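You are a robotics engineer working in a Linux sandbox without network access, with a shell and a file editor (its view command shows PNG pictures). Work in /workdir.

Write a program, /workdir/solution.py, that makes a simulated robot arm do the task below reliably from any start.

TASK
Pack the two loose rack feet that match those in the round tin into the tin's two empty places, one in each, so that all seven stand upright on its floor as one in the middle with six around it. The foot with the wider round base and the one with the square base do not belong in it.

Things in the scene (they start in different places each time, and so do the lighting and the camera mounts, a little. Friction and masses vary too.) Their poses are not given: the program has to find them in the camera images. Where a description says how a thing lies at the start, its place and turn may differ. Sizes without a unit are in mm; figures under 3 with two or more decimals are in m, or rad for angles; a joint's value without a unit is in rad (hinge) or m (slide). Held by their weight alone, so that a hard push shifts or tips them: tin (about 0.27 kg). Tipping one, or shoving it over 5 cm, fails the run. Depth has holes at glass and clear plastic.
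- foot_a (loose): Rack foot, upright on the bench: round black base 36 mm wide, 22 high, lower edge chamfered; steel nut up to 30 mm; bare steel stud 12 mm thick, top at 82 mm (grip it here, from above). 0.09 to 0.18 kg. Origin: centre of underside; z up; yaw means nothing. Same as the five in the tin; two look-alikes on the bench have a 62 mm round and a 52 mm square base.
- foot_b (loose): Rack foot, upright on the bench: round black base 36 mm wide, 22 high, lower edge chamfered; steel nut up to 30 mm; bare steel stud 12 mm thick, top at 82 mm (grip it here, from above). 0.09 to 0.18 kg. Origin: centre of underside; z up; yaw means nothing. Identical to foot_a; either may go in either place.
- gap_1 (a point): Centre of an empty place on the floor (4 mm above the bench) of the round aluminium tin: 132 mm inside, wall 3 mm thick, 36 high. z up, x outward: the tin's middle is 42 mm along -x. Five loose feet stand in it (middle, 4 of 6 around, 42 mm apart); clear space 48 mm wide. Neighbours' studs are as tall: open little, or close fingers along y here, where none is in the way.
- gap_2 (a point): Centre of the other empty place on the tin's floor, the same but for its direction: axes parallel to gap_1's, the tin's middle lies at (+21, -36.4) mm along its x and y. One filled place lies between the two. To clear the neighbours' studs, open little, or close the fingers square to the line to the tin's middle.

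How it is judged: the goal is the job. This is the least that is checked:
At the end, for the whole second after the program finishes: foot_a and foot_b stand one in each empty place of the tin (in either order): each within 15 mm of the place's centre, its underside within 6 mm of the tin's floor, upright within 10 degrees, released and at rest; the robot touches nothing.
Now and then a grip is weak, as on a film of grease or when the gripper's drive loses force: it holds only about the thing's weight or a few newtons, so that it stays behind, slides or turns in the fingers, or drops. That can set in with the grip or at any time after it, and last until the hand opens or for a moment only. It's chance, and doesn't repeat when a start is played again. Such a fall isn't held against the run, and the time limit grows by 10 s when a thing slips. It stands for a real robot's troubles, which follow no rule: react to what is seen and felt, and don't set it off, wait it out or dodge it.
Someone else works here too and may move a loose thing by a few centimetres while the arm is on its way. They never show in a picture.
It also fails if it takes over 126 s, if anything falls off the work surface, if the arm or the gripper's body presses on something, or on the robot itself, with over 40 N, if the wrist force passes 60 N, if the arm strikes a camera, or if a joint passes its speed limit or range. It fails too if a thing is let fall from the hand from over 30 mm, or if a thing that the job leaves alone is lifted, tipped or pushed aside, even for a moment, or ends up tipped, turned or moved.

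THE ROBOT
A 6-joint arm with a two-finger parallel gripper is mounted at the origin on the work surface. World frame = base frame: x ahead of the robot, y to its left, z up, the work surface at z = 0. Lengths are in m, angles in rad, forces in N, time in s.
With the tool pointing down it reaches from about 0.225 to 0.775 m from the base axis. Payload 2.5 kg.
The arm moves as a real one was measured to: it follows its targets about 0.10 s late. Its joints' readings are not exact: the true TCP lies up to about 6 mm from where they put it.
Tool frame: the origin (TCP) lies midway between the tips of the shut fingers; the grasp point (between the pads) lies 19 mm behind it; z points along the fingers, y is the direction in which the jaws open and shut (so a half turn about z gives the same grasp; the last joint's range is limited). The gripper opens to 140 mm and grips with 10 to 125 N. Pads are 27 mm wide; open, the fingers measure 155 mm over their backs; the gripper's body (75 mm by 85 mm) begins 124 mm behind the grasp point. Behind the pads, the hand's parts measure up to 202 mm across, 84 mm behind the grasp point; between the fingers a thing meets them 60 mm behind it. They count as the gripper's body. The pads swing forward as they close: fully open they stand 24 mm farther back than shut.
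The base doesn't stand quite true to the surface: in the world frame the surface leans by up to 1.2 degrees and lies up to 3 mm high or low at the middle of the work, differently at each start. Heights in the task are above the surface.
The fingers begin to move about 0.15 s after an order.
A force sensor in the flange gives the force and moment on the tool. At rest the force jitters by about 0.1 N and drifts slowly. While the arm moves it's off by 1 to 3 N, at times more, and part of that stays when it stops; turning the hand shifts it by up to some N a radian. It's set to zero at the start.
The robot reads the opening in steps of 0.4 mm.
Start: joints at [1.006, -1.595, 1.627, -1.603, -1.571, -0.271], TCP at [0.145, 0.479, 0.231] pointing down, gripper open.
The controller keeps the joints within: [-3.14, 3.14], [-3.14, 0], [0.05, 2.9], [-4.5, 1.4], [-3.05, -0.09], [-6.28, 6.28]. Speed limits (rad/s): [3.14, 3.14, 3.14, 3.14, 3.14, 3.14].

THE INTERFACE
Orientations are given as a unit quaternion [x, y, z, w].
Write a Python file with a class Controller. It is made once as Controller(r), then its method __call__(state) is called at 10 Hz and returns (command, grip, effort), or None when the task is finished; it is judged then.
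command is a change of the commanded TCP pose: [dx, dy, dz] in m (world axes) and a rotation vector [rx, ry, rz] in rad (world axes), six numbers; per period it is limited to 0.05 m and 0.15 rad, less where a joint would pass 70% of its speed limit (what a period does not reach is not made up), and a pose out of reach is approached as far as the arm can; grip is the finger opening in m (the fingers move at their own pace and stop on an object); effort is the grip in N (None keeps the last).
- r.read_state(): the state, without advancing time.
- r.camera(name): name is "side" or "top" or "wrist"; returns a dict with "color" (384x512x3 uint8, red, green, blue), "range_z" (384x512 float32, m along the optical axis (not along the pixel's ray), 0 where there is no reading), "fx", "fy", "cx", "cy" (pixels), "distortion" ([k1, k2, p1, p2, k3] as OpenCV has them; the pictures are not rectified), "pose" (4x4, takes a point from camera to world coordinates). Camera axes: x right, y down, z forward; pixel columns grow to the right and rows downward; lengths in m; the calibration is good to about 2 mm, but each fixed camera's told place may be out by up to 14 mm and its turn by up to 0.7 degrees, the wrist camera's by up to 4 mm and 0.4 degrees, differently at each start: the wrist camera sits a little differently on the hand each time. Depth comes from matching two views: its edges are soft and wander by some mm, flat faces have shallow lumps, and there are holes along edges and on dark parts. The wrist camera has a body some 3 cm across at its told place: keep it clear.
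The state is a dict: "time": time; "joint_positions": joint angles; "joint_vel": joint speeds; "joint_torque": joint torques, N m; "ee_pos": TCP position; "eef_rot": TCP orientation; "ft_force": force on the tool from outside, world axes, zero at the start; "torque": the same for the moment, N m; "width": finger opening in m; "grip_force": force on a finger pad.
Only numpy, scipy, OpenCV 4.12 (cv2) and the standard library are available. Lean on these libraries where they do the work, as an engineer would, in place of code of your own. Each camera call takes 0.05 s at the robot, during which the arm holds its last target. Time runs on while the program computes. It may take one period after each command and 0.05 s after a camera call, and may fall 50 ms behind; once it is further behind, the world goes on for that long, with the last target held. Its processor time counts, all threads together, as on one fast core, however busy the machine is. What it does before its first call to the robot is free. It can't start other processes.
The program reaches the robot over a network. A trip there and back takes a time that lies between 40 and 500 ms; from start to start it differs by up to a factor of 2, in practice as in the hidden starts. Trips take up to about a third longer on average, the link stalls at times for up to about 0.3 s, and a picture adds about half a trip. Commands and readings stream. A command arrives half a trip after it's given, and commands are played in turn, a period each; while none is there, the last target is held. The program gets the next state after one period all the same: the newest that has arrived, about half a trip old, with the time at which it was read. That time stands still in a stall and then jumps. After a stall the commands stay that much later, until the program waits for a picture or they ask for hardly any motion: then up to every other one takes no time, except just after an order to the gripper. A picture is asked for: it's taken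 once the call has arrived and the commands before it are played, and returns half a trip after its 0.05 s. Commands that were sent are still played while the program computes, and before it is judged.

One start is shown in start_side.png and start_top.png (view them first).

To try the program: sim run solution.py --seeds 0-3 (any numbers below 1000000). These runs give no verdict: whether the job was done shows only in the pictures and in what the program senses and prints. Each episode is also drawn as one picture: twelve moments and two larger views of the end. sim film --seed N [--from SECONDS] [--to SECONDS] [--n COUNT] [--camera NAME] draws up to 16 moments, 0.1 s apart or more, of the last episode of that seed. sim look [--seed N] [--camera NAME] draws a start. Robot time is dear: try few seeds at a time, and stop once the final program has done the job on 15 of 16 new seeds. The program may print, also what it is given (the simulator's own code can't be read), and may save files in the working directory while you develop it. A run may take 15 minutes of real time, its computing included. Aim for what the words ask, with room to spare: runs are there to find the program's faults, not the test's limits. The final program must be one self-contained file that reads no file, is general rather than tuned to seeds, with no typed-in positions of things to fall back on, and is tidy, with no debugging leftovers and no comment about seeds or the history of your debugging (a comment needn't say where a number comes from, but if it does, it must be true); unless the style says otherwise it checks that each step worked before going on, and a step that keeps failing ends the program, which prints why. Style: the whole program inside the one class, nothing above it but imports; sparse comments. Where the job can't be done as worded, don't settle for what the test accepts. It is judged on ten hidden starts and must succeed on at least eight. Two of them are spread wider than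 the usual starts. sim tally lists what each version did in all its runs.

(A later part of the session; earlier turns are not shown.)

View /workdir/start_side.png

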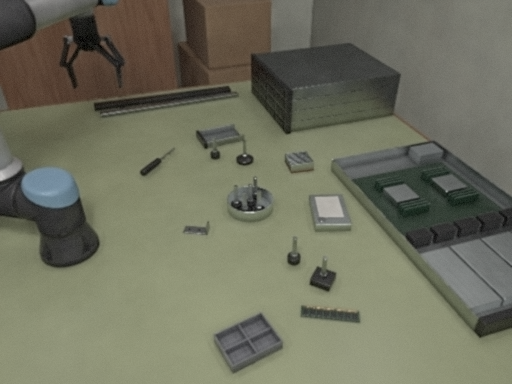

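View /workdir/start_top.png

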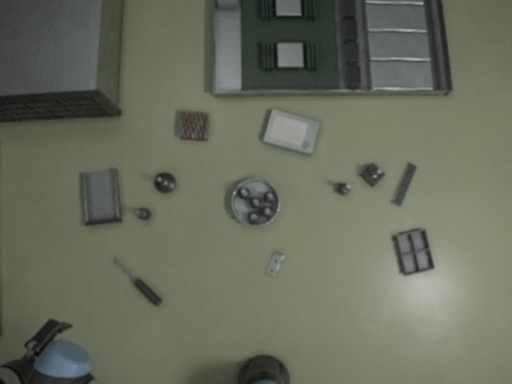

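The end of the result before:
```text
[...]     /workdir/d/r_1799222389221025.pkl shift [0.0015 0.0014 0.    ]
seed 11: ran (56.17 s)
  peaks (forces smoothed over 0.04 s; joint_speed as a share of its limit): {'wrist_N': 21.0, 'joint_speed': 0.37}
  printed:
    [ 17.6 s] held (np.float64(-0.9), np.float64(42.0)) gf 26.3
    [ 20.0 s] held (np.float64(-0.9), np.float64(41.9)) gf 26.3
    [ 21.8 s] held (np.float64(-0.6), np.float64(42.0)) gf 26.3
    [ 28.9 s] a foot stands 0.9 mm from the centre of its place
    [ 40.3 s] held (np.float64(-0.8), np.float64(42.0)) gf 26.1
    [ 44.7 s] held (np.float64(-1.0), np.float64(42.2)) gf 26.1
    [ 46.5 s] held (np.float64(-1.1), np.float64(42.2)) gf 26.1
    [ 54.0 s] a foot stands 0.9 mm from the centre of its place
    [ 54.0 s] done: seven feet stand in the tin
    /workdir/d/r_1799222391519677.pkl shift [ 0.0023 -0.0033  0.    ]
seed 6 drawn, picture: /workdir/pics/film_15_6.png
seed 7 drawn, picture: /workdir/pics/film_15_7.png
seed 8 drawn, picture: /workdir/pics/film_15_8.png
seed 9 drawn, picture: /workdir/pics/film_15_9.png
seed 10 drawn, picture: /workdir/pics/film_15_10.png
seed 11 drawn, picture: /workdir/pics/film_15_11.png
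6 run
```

```bash
cd /workdir; cat > tr.py <<'E'
import pickle,sys,numpy as np
log,pics=pickle.load(open(sys.argv[1],'rb'))
for a in sys.argv[2:]:
  a,b=map(float,a.split('-'))
  for st,p,y,g in log:
    if a<=st['time']<=b: print('%.2f g%.3f w%.4f gf%.1f'%(st['time'],g,st['width'],st['grip_force']),st['ft_force'].round(1),(st['ee_pos']*1e3).round(1),(p*1e3).round(1))
  print()
E
python3 tr.py d/r_1799222235947669.pkl 33.5-37.5 53-55.5 57.5-60.5;  python3 tr.py d/r_1799222389221025.pkl 16-23 30.5-35; sim film --seed 4 --from 50 --to 63 --n 12 --camera side
```

```text
33.55 g0.028 w0.0280 gf0.0 [ 1.9  6.7 -0. ] [ 416.  -133.1   36.6] [ 415.2 -133.1    8.8]
33.65 g0.028 w0.0280 gf0.0 [2.  6.5 1. ] [ 416.1 -133.2   32.3] [ 415.2 -133.1    8.8]
33.72 g0.028 w0.0280 gf0.0 [2.5 6.1 1.6] [ 416.1 -133.3   28.3] [ 415.2 -133.1    8.8]
33.82 g0.028 w0.0280 gf0.0 [ 1.8  6.6 -0.4] [ 415.9 -133.2   21.5] [ 415.2 -133.1    8.8]
33.84 g0.028 w0.0280 gf0.0 [2.6 6.9 0.2] [ 415.8 -133.2   20. ] [ 415.2 -133.1    8.8]
34.03 g0.028 w0.0280 gf0.0 [ 1.7  6.8 -0.2] [ 415.6 -133.2    7.5] [ 415.2 -133.1    8.8]
34.13 g0.028 w0.0280 gf0.0 [ 1.9  6.4 -0.4] [ 415.4 -133.1    2.5] [ 415.2 -133.1    8.8]
34.23 g0.028 w0.0280 gf6.1 [-2.4  9.2 12.6] [ 415.4 -133.1    0.9] [ 415.2 -133.1    8.8]
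34.38 g0.028 w0.0280 gf5.7 [-2.9  9.  11.9] [ 415.4 -133.1    0.9] [ 415.2 -133.1    8.8]
34.48 g0.028 w0.0280 gf5.6 [-3.   9.1 11.6] [ 415.4 -133.1    0.9] [ 415.2 -133.1    8.8]
34.57 g0.028 w0.0280 gf5.6 [-3.1  9.  11.6] [ 415.4 -133.1    0.9] [ 415.2 -133.1    8.8]
34.67 g0.028 w0.0280 gf5.6 [-2.9  9.1 11.8] [ 415.4 -133.1    0.9] [ 415.2 -133.1    8.8]
34.76 g0.028 w0.0280 gf5.6 [-2.9  9.  11.6] [ 415.4 -133.1    0.9] [ 415.2 -133.1    8.8]
34.86 g0.028 w0.0280 gf5.6 [-2.8  9.1 11.3] [ 415.4 -133.1    0.9] [ 415.2 -133.1    8.6]
34.98 g0.028 w0.0280 gf5.6 [-2.9  9.  11.6] [ 415.4 -133.1    0.9] [ 415.2 -133.1    8.4]
35.08 g0.028 w0.0280 gf5.6 [-3.   9.1 11.5] [ 415.4 -133.1    0.9] [ 415.2 -133.1    8.2]
35.17 g0.028 w0.0280 gf5.6 [-2.8  9.2 11.6] [ 415.4 -133.1    0.9] [ 415.2 -133.1    7.9]
35.27 g0.028 w0.0280 gf5.6 [-3.   9.  11.6] [ 415.4 -133.1    0.9] [ 415.2 -133.1    7.7]
35.35 g0.028 w0.0280 gf5.6 [-3.   9.1 11.6] [ 415.4 -133.1    0.9] [ 415.2 -133.1    7.5]
35.45 g0.028 w0.0280 gf5.7 [-3.2  9.2 11.9] [ 415.4 -133.1    0.9] [ 415.2 -133.1    7.3]
35.55 g0.028 w0.0280 gf8.3 [-5.  10.4 17.3] [ 415.4 -133.1    0.9] [ 415.2 -133.1    7.7]
35.69 g0.028 w0.0280 gf12.5 [-8.2 12.1 25.5] [ 415.5 -133.1    0.8] [ 415.2 -133.1    8.1]
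35.78 g0.028 w0.0280 gf14.4 [-9.8 13.3 29.3] [ 415.5 -133.1    0.8] [ 415.2 -133.1    8.5]
35.88 g0.028 w0.0280 gf15.8 [-10.7  13.8  32.2] [ 415.5 -133.1    0.8] [ 415.2 -133.1    8.9]
35.98 g0.028 w0.0280 gf18.9 [-13.2  15.4  38.4] [ 415.5 -133.1    0.7] [ 415.2 -133.1    9.2]
36.08 g0.028 w0.0280 gf22.1 [-15.6  16.8  44.9] [ 415.6 -133.1    0.7] [ 415.2 -133.1    9.8]
36.18 g0.028 w0.0280 gf25.3 [-18.2  18.6  51.3] [ 415.6 -133.1    0.6] [ 415.2 -133.1   10.4]
36.23 g0.028 w0.0280 gf26.5 [-19.1  19.1  53.8] [ 415.6 -133.2    0.6] [ 415.2 -133.1   11. ]
36.33 g0.028 w0.0280 gf22.0 [-16.   17.2  44.6] [ 415.6 -133.1    0.7] [ 415.2 -133.1   11.6]
36.44 g0.028 w0.0280 gf15.6 [-11.2  14.3  31.9] [ 415.5 -133.1    0.8] [ 415.2 -133.1   12.2]
36.54 g0.000 w0.0280 gf10.4 [-7.1 11.6 21.2] [ 415.4 -133.1    0.9] [ 415.2 -133.1   12.2]
36.62 g0.000 w0.0280 gf6.4 [-4.3  9.9 13.4] [ 415.4 -133.1    0.9] [ 415.2 -133.1   12.2]
36.70 g0.000 w0.0280 gf2.2 [-0.7  7.9  4.5] [ 415.3 -133.1    1. ] [ 415.2 -133.1   12.2]
36.80 g0.000 w0.0280 gf0.0 [2.1 6.3 0.4] [ 415.4 -133.2    1.3] [ 415.2 -133.1   12.2]
36.92 g0.000 w0.0280 gf0.0 [2.2 6.7 0.1] [ 415.4 -133.2    1.9] [ 415.2 -133.1   12.2]
37.02 g0.000 w0.0280 gf0.0 [ 2.2  6.4 -0.1] [ 415.4 -133.2    2.5] [ 415.2 -133.1   12.2]
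37.10 g0.000 w0.0280 gf0.0 [ 2.4  6.2 -0.6] [ 415.5 -133.2    3. ] [ 415.2 -133.1   12.2]
37.20 g0.000 w0.0280 gf0.0 [ 2.3  6.5 -0.7] [ 415.5 -133.2    3.6] [ 415.2 -133.1   12.2]
37.27 g0.000 w0.0280 gf0.0 [ 1.8  6.4 -0.2] [ 415.5 -133.2    3.9] [ 415.2 -133.1   12.2]
37.41 g0.000 w0.0140 gf0.5 [ 2.3  6.9 -0.4] [ 415.5 -133.2    4.1] [ 415.2 -133.1   12.2]

53.07 g0.000 w0.0095 gf26.9 [ 7.5  5.  -2.3] [ 419.5 -132.4   14.8] [ 419.  -132.2   23. ]
53.17 g0.000 w0.0095 gf26.9 [ 7.5  5.  -2.2] [ 419.5 -132.4   14.8] [ 419.  -132.2   27.7]
53.25 g0.000 w0.0095 gf26.9 [ 7.4  5.3 -2.3] [ 419.5 -132.4   14.8] [ 419.  -132.2   37. ]
53.35 g0.000 w0.0095 gf26.9 [ 7.6  5.  -2.2] [ 419.5 -132.4   14.8] [ 419.  -132.2   46.4]
53.45 g0.000 w0.0095 gf26.9 [ 7.5  5.2 -2.3] [ 419.5 -132.4   14.8] [ 419.  -132.2   55.7]
53.53 g0.000 w0.0095 gf26.9 [ 7.2  5.2 -2.2] [ 419.5 -132.4   14.8] [ 419.  -132.2   65. ]
53.63 g0.000 w0.0095 gf26.9 [ 7.5  5.1 -2.3] [ 419.5 -132.4   14.8] [ 419.  -132.2   74.4]
53.66 g0.000 w0.0095 gf26.9 [ 7.5  5.1 -2.4] [ 419.5 -132.3   14.8] [ 419.  -132.2   79. ]
53.76 g0.000 w0.0095 gf26.8 [ 7.4  4.9 -4.3] [ 419.4 -132.3   15.3] [ 419.  -132.2   79. ]
53.86 g0.000 w0.0095 gf26.9 [ 7.2  5.3 -5.6] [ 419.3 -132.3   19.2] [ 419.  -132.2   79. ]
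54.02 g0.000 w0.0095 gf26.8 [ 7.7  4.9 -4.8] [ 419.8 -132.3   33.5] [ 419.  -132.2   79. ]
54.17 g0.000 w0.0095 gf26.8 [ 7.4  4.7 -5.3] [ 420.1 -132.3   47.6] [ 419.  -132.2   79. ]
54.27 g0.000 w0.0095 gf26.8 [ 7.9  5.8 -5.2] [ 420.3 -132.3   56.9] [ 419.  -132.2   79. ]
54.39 g0.000 w0.0095 gf24.6 [ 7.6  4.8 -5.7] [ 420.6 -132.3   66.4] [ 419.  -132.2   79. ]
54.49 g0.000 w0.0095 gf24.5 [ 7.6  5.6 -5.4] [ 420.6 -132.2   70. ] [ 419.  -132.2   79. ]
54.54 g0.000 w0.0095 gf24.5 [ 7.6  6.  -5.5] [ 420.5 -132.2   70.3] [ 419.  -132.2   79. ]
54.64 g0.000 w0.0095 gf24.5 [ 6.7  5.  -4. ] [ 420.3 -132.2   70.4] [ 419.  -132.2   79. ]
54.74 g0.000 w0.0095 gf24.5 [ 7.5  7.3 -5.6] [ 420.5 -132.4   70.9] [ 419.  -132.2   79. ]
54.84 g0.000 w0.0095 gf24.5 [ 6.9  5.7 -4.7] [ 420.1 -132.1   70.1] [ 419.  -132.2   79. ]
54.94 g0.000 w0.0095 gf24.5 [ 7.1  5.5 -3.6] [ 420.  -132.3   70.2] [ 419.  -132.2   79. ]
55.04 g0.000 w0.0095 gf24.5 [ 7.6  5.8 -4.6] [ 420.  -132.3   70.3] [ 419.  -132.2   79. ]
55.13 g0.000 w0.0095 gf24.5 [ 7.9  6.1 -3.4] [ 420.1 -132.3   70.3] [ 419.  -132.2   79. ]
55.18 g0.000 w0.0095 gf24.5 [ 7.7  5.3 -4.3] [ 420.1 -132.3   70.3] [ 419.  -132.2   79. ]
55.28 g0.000 w0.0095 gf24.5 [ 7.5  5.6 -2.9] [ 420.1 -132.3   70.4] [ 419.  -132.2   79. ]
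55.48 g0.000 w0.0095 gf24.4 [ 7.5  5.7 -2.4] [ 420.1 -132.3   70.3] [ 419.  -132.2   79. ]

57.67 g0.000 w0.0095 gf25.2 [ 5.9  4.3 20.6] [ 420.7 -132.    54.2] [ 419.  -132.2   61.5]
57.77 g0.000 w0.0095 gf25.2 [ 6.1  4.2 20.6] [ 420.8 -131.9   54.2] [ 419.  -132.2   61.5]
57.87 g0.000 w0.0095 gf25.2 [ 6.   4.3 20.7] [ 420.8 -132.    54.2] [ 419.  -132.2   61.5]
57.96 g0.000 w0.0095 gf25.2 [ 5.9  4.2 20.7] [ 420.7 -131.9   54.2] [ 419.  -132.2   61.3]
58.06 g0.000 w0.0095 gf25.2 [ 6.1  4.1 20.6] [ 420.8 -132.    54.2] [ 419.  -132.2   61.1]
58.10 g0.000 w0.0095 gf25.2 [ 5.8  4.3 20.5] [ 420.8 -131.9   54.2] [ 419.  -132.2   60.9]
58.20 g0.000 w0.0095 gf25.2 [ 6.1  4.3 20.5] [ 420.8 -131.9   54.2] [ 419.  -132.2   60.6]
58.33 g0.000 w0.0095 gf25.2 [ 6.3  4.2 20.7] [ 420.8 -132.    54.2] [ 419.  -132.2   60.4]
58.43 g0.000 w0.0095 gf25.2 [ 6.1  4.1 20.5] [ 420.8 -132.    54.2] [ 419.  -132.2   60.2]
58.58 g0.000 w0.0095 gf25.2 [ 6.2  4.1 20.4] [ 420.8 -131.9   54.2] [ 419.  -132.2   60. ]
58.68 g0.000 w0.0095 gf25.2 [ 6.1  4.4 21.5] [ 420.8 -131.9   54.2] [ 419.  -132.2   59.8]
58.78 g0.000 w0.0095 gf25.4 [ 5.9  4.9 26.3] [ 420.9 -131.9   54. ] [ 419.  -132.2   60.3]
58.88 g0.000 w0.0095 gf25.4 [ 5.9  5.2 28.7] [ 420.9 -131.8   53.9] [ 419.  -132.2   60.9]
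58.99 g0.000 w0.0095 gf25.5 [ 5.7  5.6 30.1] [ 421.  -131.8   53.9] [ 419.  -132.2   61.4]
59.09 g0.000 w0.0095 gf25.6 [ 5.7  5.7 32.6] [ 421.  -131.7   53.8] [ 419.  -132.2   61.9]
59.13 g0.000 w0.0095 gf25.6 [ 5.6  5.7 34. ] [ 421.1 -131.7   53.8] [ 419.  -132.2   62.5]
59.21 g0.028 w0.0095 gf25.7 [ 5.3  6.1 36. ] [ 421.1 -131.6   53.7] [ 419.  -132.2   62.5]
59.31 g0.028 w0.0095 gf25.9 [ 5.5  6.4 41.4] [ 421.3 -131.5   53.6] [ 419.  -132.2   62.5]
59.34 g0.028 w0.0095 gf25.9 [ 5.1  6.5 41.9] [ 421.3 -131.5   53.5] [ 419.  -132.2   62.5]
59.42 g0.028 w0.0095 gf25.9 [ 5.3  6.5 40. ] [ 421.3 -131.5   53.6] [ 419.  -132.2   62.5]
59.52 g0.028 w0.0095 gf25.6 [ 6.1  5.8 33.3] [ 421.2 -131.6   53.8] [ 419.  -132.2   62.5]
59.78 g0.028 w0.0095 gf25.0 [ 6.4  3.8 15.6] [ 420.7 -132.    54.3] [ 419.  -132.2   62.5]
59.88 g0.028 w0.0095 gf24.7 [6.4 2.9 9.8] [ 420.5 -132.2   54.5] [ 419.  -132.2   62.5]
59.98 g0.028 w0.0095 gf24.7 [6.6 2.8 8.4] [ 420.5 -132.2   54.6] [ 419.  -132.2   62.5]
60.08 g0.028 w0.0276 gf0.0 [6.6 2.1 1.9] [ 420.2 -132.4   54.3] [ 419.  -132.2   62.5]
60.18 g0.028 w0.0280 gf0.0 [6.5 2.3 1.7] [ 420.2 -132.4   54.3] [ 417.6 -136.5   66.2]
60.27 g0.028 w0.0280 gf0.0 [6.6 2.2 1.8] [ 420.2 -132.4   54.2] [ 414.9 -145.1   73.7]
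60.37 g0.028 w0.0280 gf0.0 [6.5 2.  1.8] [ 420.2 -132.4   54.3] [ 412.1 -153.6   81.1]
60.39 g0.028 w0.0280 gf0.0 [6.6 2.1 1.8] [ 420.2 -132.4   54.3] [ 409.3 -162.1   88.6]
60.49 g0.028 w0.0280 gf0.0 [6.6 2.  1.9] [ 420.2 -132.4   54.2] [ 406.6 -170.7   96. ]

16.07 g0.000 w0.0110 gf25.7 [ 2.1 -3.2 -1.7] [614.6 255.4  83.9] [613.1 245.9  94.1]
16.18 g0.000 w0.0110 gf25.7 [ 2.2 -3.3 -1.9] [614.6 255.4  83.9] [614.4 235.2  94.2]
16.27 g0.000 w0.0110 gf25.7 [ 2.1 -3.2 -1.8] [614.6 255.4  83.9] [617.8 221.3  94.2]
16.38 g0.000 w0.0110 gf25.7 [ 2.3 -3.3 -1.8] [614.6 255.4  83.9] [621.7 203.8  94.2]
16.48 g0.000 w0.0110 gf25.7 [ 2.2 -2.4 -1.7] [614.6 254.9  83.9] [624.1 186.1  94.3]
16.58 g0.000 w0.0117 gf8.2 [ 2.5 -2.2 -1. ] [614.7 251.5  83.9] [626.5 168.4  94.3]
16.64 g0.000 w0.0102 gf29.8 [ 1.9 -2.  -0.8] [614.7 247.9  83.7] [627.5 150.5  94.3]
16.74 g0.000 w0.0102 gf29.8 [ 2.  -1.7 -0.7] [615.7 238.9  83.7] [629.  132.7  94.4]
16.85 g0.000 w0.0102 gf29.8 [ 1.4 -1.5 -0.5] [618.5 225.4  83.6] [633.1 115.3  94.4]
16.95 g0.000 w0.0102 gf29.8 [ 2.2 -2.9 -1.9] [622.1 209.4  83.3] [636.7  97.7  94.4]
17.05 g0.000 w0.0102 gf29.8 [ 2.  -1.4 -1.7] [625.  191.9  83. ] [637.9  79.9  94.5]
17.13 g0.000 w0.0102 gf29.8 [ 1.9 -2.9 -0.7] [627.1 177.1  82.8] [639.7  62.1  94.5]
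17.23 g0.000 w0.0102 gf29.8 [ 2.5 -2.4 -0.4] [628.8 159.3  82.6] [641.7  44.3  94.6]
17.34 g0.000 w0.0102 gf29.8 [ 1.3 -3.1 -1.2] [630.3 140.   82.3] [641.5  30.   94.6]
17.44 g0.000 w0.0102 gf29.8 [ 2.4 -2.9 -0.7] [633.2 122.4  82.1] [639.4  19.5  94.6]
17.57 g0.000 w0.0102 gf29.8 [ 3.6 -2.6 -1.7] [637.8  99.   81.8] [636.9  12.8  94.6]
17.68 g0.000 w0.0102 gf29.9 [ 1.  -4.5 -2.1] [639.4  83.   81.5] [635.5   9.5  94.6]
17.77 g0.000 w0.0102 gf29.9 [ 1.8 -1.9 -1.2] [640.7  70.2  81.4] [635.5   9.5  94.6]
17.84 g0.000 w0.0102 gf29.9 [ 2.8 -2.2 -1.1] [641.9  59.   81.2] [635.5   9.5  94.6]
17.94 g0.000 w0.0102 gf29.9 [ 3.  -3.5 -0.9] [643.3  42.1  81. ] [635.5   9.5  94.6]
18.77 g0.000 w0.0102 gf29.9 [ 2.3 -2.8 -1.1] [637.3   8.4  80.8] [635.5   9.5  94.6]
18.87 g0.000 w0.0102 gf29.9 [ 2.4 -2.7 -1.2] [637.3   8.4  80.8] [635.5   9.5  94.6]
18.98 g0.000 w0.0102 gf29.9 [ 2.3 -2.6 -1.3] [637.3   8.4  80.8] [635.5   9.5  91.4]
19.68 g0.000 w0.0102 gf29.9 [ 2.1 -2.6 -1.1] [637.3   8.4  80.8] [635.5   9.5  85. ]
19.81 g0.000 w0.0102 gf29.9 [ 2.2 -2.7 -1.1] [637.3   8.4  80.8] [635.5   9.5  78.7]
19.91 g0.000 w0.0102 gf29.9 [ 2.2 -2.7 -1.1] [637.3   8.4  80.8] [635.5   9.5  72.3]
19.99 g0.000 w0.0102 gf29.9 [ 2.3 -2.6 -1.2] [637.3   8.4  80.8] [635.5   9.5  65.9]
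20.09 g0.000 w0.0102 gf29.9 [ 2.4 -2.5 -1.3] [637.4   8.4  80.1] [635.5   9.5  59.5]
20.12 g0.000 w0.0102 gf29.9 [ 2.4 -2.5 -0.8] [637.4   8.4  79.2] [635.5   9.5  56.3]
20.23 g0.000 w0.0102 gf29.9 [ 1.9 -3.1 -1. ] [637.2   8.5  74.6] [635.5   9.5  56.3]
20.42 g0.000 w0.0102 gf29.9 [ 2.  -2.9 -0.8] [637.    8.6  64.6] [635.5   9.5  56.3]
20.49 g0.000 w0.0102 gf29.9 [ 2.9 -3.3 -0.4] [636.9   8.7  59.9] [635.5   9.5  56.3]
20.59 g0.000 w0.0102 gf29.9 [ 2.1 -3.3 -0.6] [636.7   8.7  53.5] [635.5   9.5  56.3]
20.62 g0.000 w0.0102 gf29.9 [ 2.4 -3.6 -0.6] [636.7   8.8  51.9] [635.5   9.5  56.3]
20.68 g0.000 w0.0102 gf29.9 [ 2.3 -3.1 -1.2] [636.5   8.8  47.7] [635.5   9.5  56.3]
20.78 g0.000 w0.0102 gf29.9 [ 2.6 -3.3 -2.1] [636.4   8.9  43.6] [635.5   9.5  56.3]
21.02 g0.000 w0.0102 gf29.9 [ 2.4 -3.2 -0.9] [636.4   8.9  42.5] [635.5   9.5  56.3]
21.12 g0.000 w0.0102 gf29.9 [ 2.4 -3.4 -1.1] [636.5   8.9  42.5] [635.5   9.5  56.1]
21.22 g0.000 w0.0102 gf29.9 [ 2.5 -3.3 -1. ] [636.4   8.9  42.5] [635.5   9.5  55.9]
21.32 g0.000 w0.0102 gf29.9 [ 2.5 -3.3 -0.8] [636.4   8.9  42.5] [635.5   9.5  55.6]
21.42 g0.000 w0.0102 gf29.9 [ 2.2 -3.3 -0.8] [636.5   8.9  42.5] [635.5   9.5  55.4]
21.49 g0.000 w0.0102 gf29.9 [ 2.3 -3.3 -0.8] [636.4   8.9  42.5] [635.5   9.5  55.2]
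21.59 g0.000 w0.0102 gf29.9 [ 2.4 -3.4 -1. ] [636.4   8.9  42.5] [635.5   9.5  55. ]
21.72 g0.000 w0.0102 gf29.9 [ 2.6 -3.3 -1.1] [636.5   8.9  42.4] [635.5   9.5  54.8]
21.82 g0.000 w0.0102 gf29.9 [ 2.3 -3.5 -0.9] [636.4   8.9  42.2] [635.5   9.5  54.5]
21.88 g0.000 w0.0102 gf29.9 [ 2.5 -3.2 -1. ] [636.4   8.9  42. ] [635.5   9.5  54.3]
21.98 g0.000 w0.0102 gf29.9 [ 2.2 -3.4 -0.7] [636.4   8.9  41.8] [635.5   9.5  54.1]
22.12 g0.000 w0.0102 gf29.9 [ 2.4 -3.5 -0.8] [636.4   8.9  41.5] [635.5   9.5  53.9]
22.20 g0.000 w0.0102 gf29.9 [ 2.3 -3.5 -1.1] [636.4   8.9  41.3] [635.5   9.5  53.7]
22.30 g0.000 w0.0102 gf29.9 [ 2.3 -3.5 -0.6] [636.4   8.9  41.1] [635.5   9.5  53.4]
22.42 g0.000 w0.0102 gf29.9 [ 2.5 -3.2 -0.8] [636.4   8.9  40.9] [635.5   9.5  53.2]
22.52 g0.000 w0.0106 gf30.0 [ 2.1 -3.3  0.8] [636.4   8.9  40.7] [635.5   9.5  53. ]
22.55 g0.000 w0.0106 gf30.0 [ 2.  -3.2  1.3] [636.5   8.9  40.7] [635.5   9.5  52.8]
22.65 g0.000 w0.0106 gf30.2 [ 1.5 -3.2  3.5] [636.6   8.9  40.6] [635.5   9.5  53.1]
22.81 g0.000 w0.0106 gf30.5 [ 0.5 -3.1  6.6] [636.7   8.9  40.5] [635.5   9.5  53.4]
22.89 g0.000 w0.0106 gf30.8 [-0.2 -2.7 10.4] [636.8   8.8  40.5] [635.5   9.5  53.7]
22.98 g0.000 w0.0106 gf31.0 [-0.6 -2.6 12.2] [636.9   8.8  40.5] [635.5   9.5  54. ]

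31.23 g0.000 w0.0401 gf0.0 [ 2.4 -3.   0.6] [636.    9.1  33.7] [635.1   9.7  47.4]
31.28 g0.000 w0.0401 gf0.0 [ 2.3 -3.   0.7] [636.    9.1  33.7] [635.1   9.7  47.4]
31.38 g0.000 w0.0401 gf0.0 [ 2.5 -3.   0.9] [636.    9.1  33.7] [635.1   9.7  47.4]
31.52 g0.000 w0.0401 gf0.0 [ 2.3 -3.1  0.7] [635.9   9.1  33.7] [635.1   9.7  47.4]
31.62 g0.000 w0.0401 gf0.0 [ 2.5 -3.   0.7] [636.    9.1  33.7] [635.1   9.7  47.4]
31.66 g0.000 w0.0401 gf0.0 [ 2.1 -3.   0.7] [636.    9.1  33.7] [635.1   9.7  47.4]
31.76 g0.000 w0.0219 gf0.0 [ 2.4 -2.8  0.8] [636.    9.1  33.7] [635.1   9.7  47.4]
31.89 g0.000 w0.0110 gf26.0 [ 2.5 -2.9  1.4] [636.    9.1  33.8] [635.1   9.7  47.4]
31.98 g0.000 w0.0110 gf26.1 [ 2.6 -3.1  1.2] [636.    9.1  33.8] [635.1   9.7  47.4]
32.08 g0.000 w0.0117 gf7.5 [ 2.5 -3.2  0.8] [636.    9.1  33.8] [635.1   9.7  47.4]
32.15 g0.000 w0.0117 gf5.4 [ 2.6 -3.3  0.7] [636.    9.1  33.7] [635.1   9.7  52.2]
32.25 g0.000 w0.0117 gf5.3 [ 2.5 -3.1  0.5] [636.    9.1  33.7] [635.1   9.7  61.9]
32.42 g0.000 w0.0117 gf5.3 [ 2.7 -3.   0.7] [636.    9.1  33.7] [635.1   9.7  71.5]
32.53 g0.000 w0.0117 gf5.3 [ 2.2 -2.9  0.6] [636.    9.1  33.7] [635.1   9.7  81.2]
32.63 g0.000 w0.0117 gf5.3 [ 2.4 -2.8  0.7] [636.    9.1  33.7] [635.1   9.7  90.9]
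32.68 g0.000 w0.0117 gf5.3 [ 2.5 -3.1  0.7] [636.    9.1  33.7] [635.1   9.7  95.7]
32.83 g0.000 w0.0117 gf4.9 [ 2.6 -2.9 -1.8] [635.8   9.1  37.3] [635.1   9.7  95.7]
32.92 g0.000 w0.0117 gf4.1 [ 2.8 -3.4 -0.9] [636.1   9.   45.2] [635.1   9.7  95.7]
33.02 g0.000 w0.0117 gf4.1 [ 2.3 -3.2 -0. ] [636.5   8.8  54.4] [635.1   9.7  95.7]
33.81 g0.000 w0.0000 gf0.0 [ 2.3 -3.1 -0.5] [637.    8.5  82. ] [635.1   9.7  95.7]
33.90 g0.000 w0.0000 gf0.0 [ 2.3 -3.2 -0.5] [637.    8.5  82. ] [635.1   9.7  95.7]
33.92 g0.028 w0.0000 gf0.0 [ 2.4 -3.3 -0.6] [637.    8.5  82. ] [635.1   9.7  95.7]
34.78 g0.028 w0.0000 gf0.0 [ 2.4 -3.3 -0.4] [637.    8.5  82. ] [635.1   9.7  95.7]
34.88 g0.028 w0.0000 gf0.0 [ 2.3 -3.1 -0.6] [637.    8.5  82. ] [635.1   9.7  95.7]
34.96 g0.028 w0.0000 gf0.0 [ 2.4 -3.3 -0.6] [637.    8.5  82. ] [635.1   9.7  95.7]

picture: /workdir/pics/part_0_4.png
```

View /workdir/pics/part_0_4.png

View /workdir/pics/film_15_10.png

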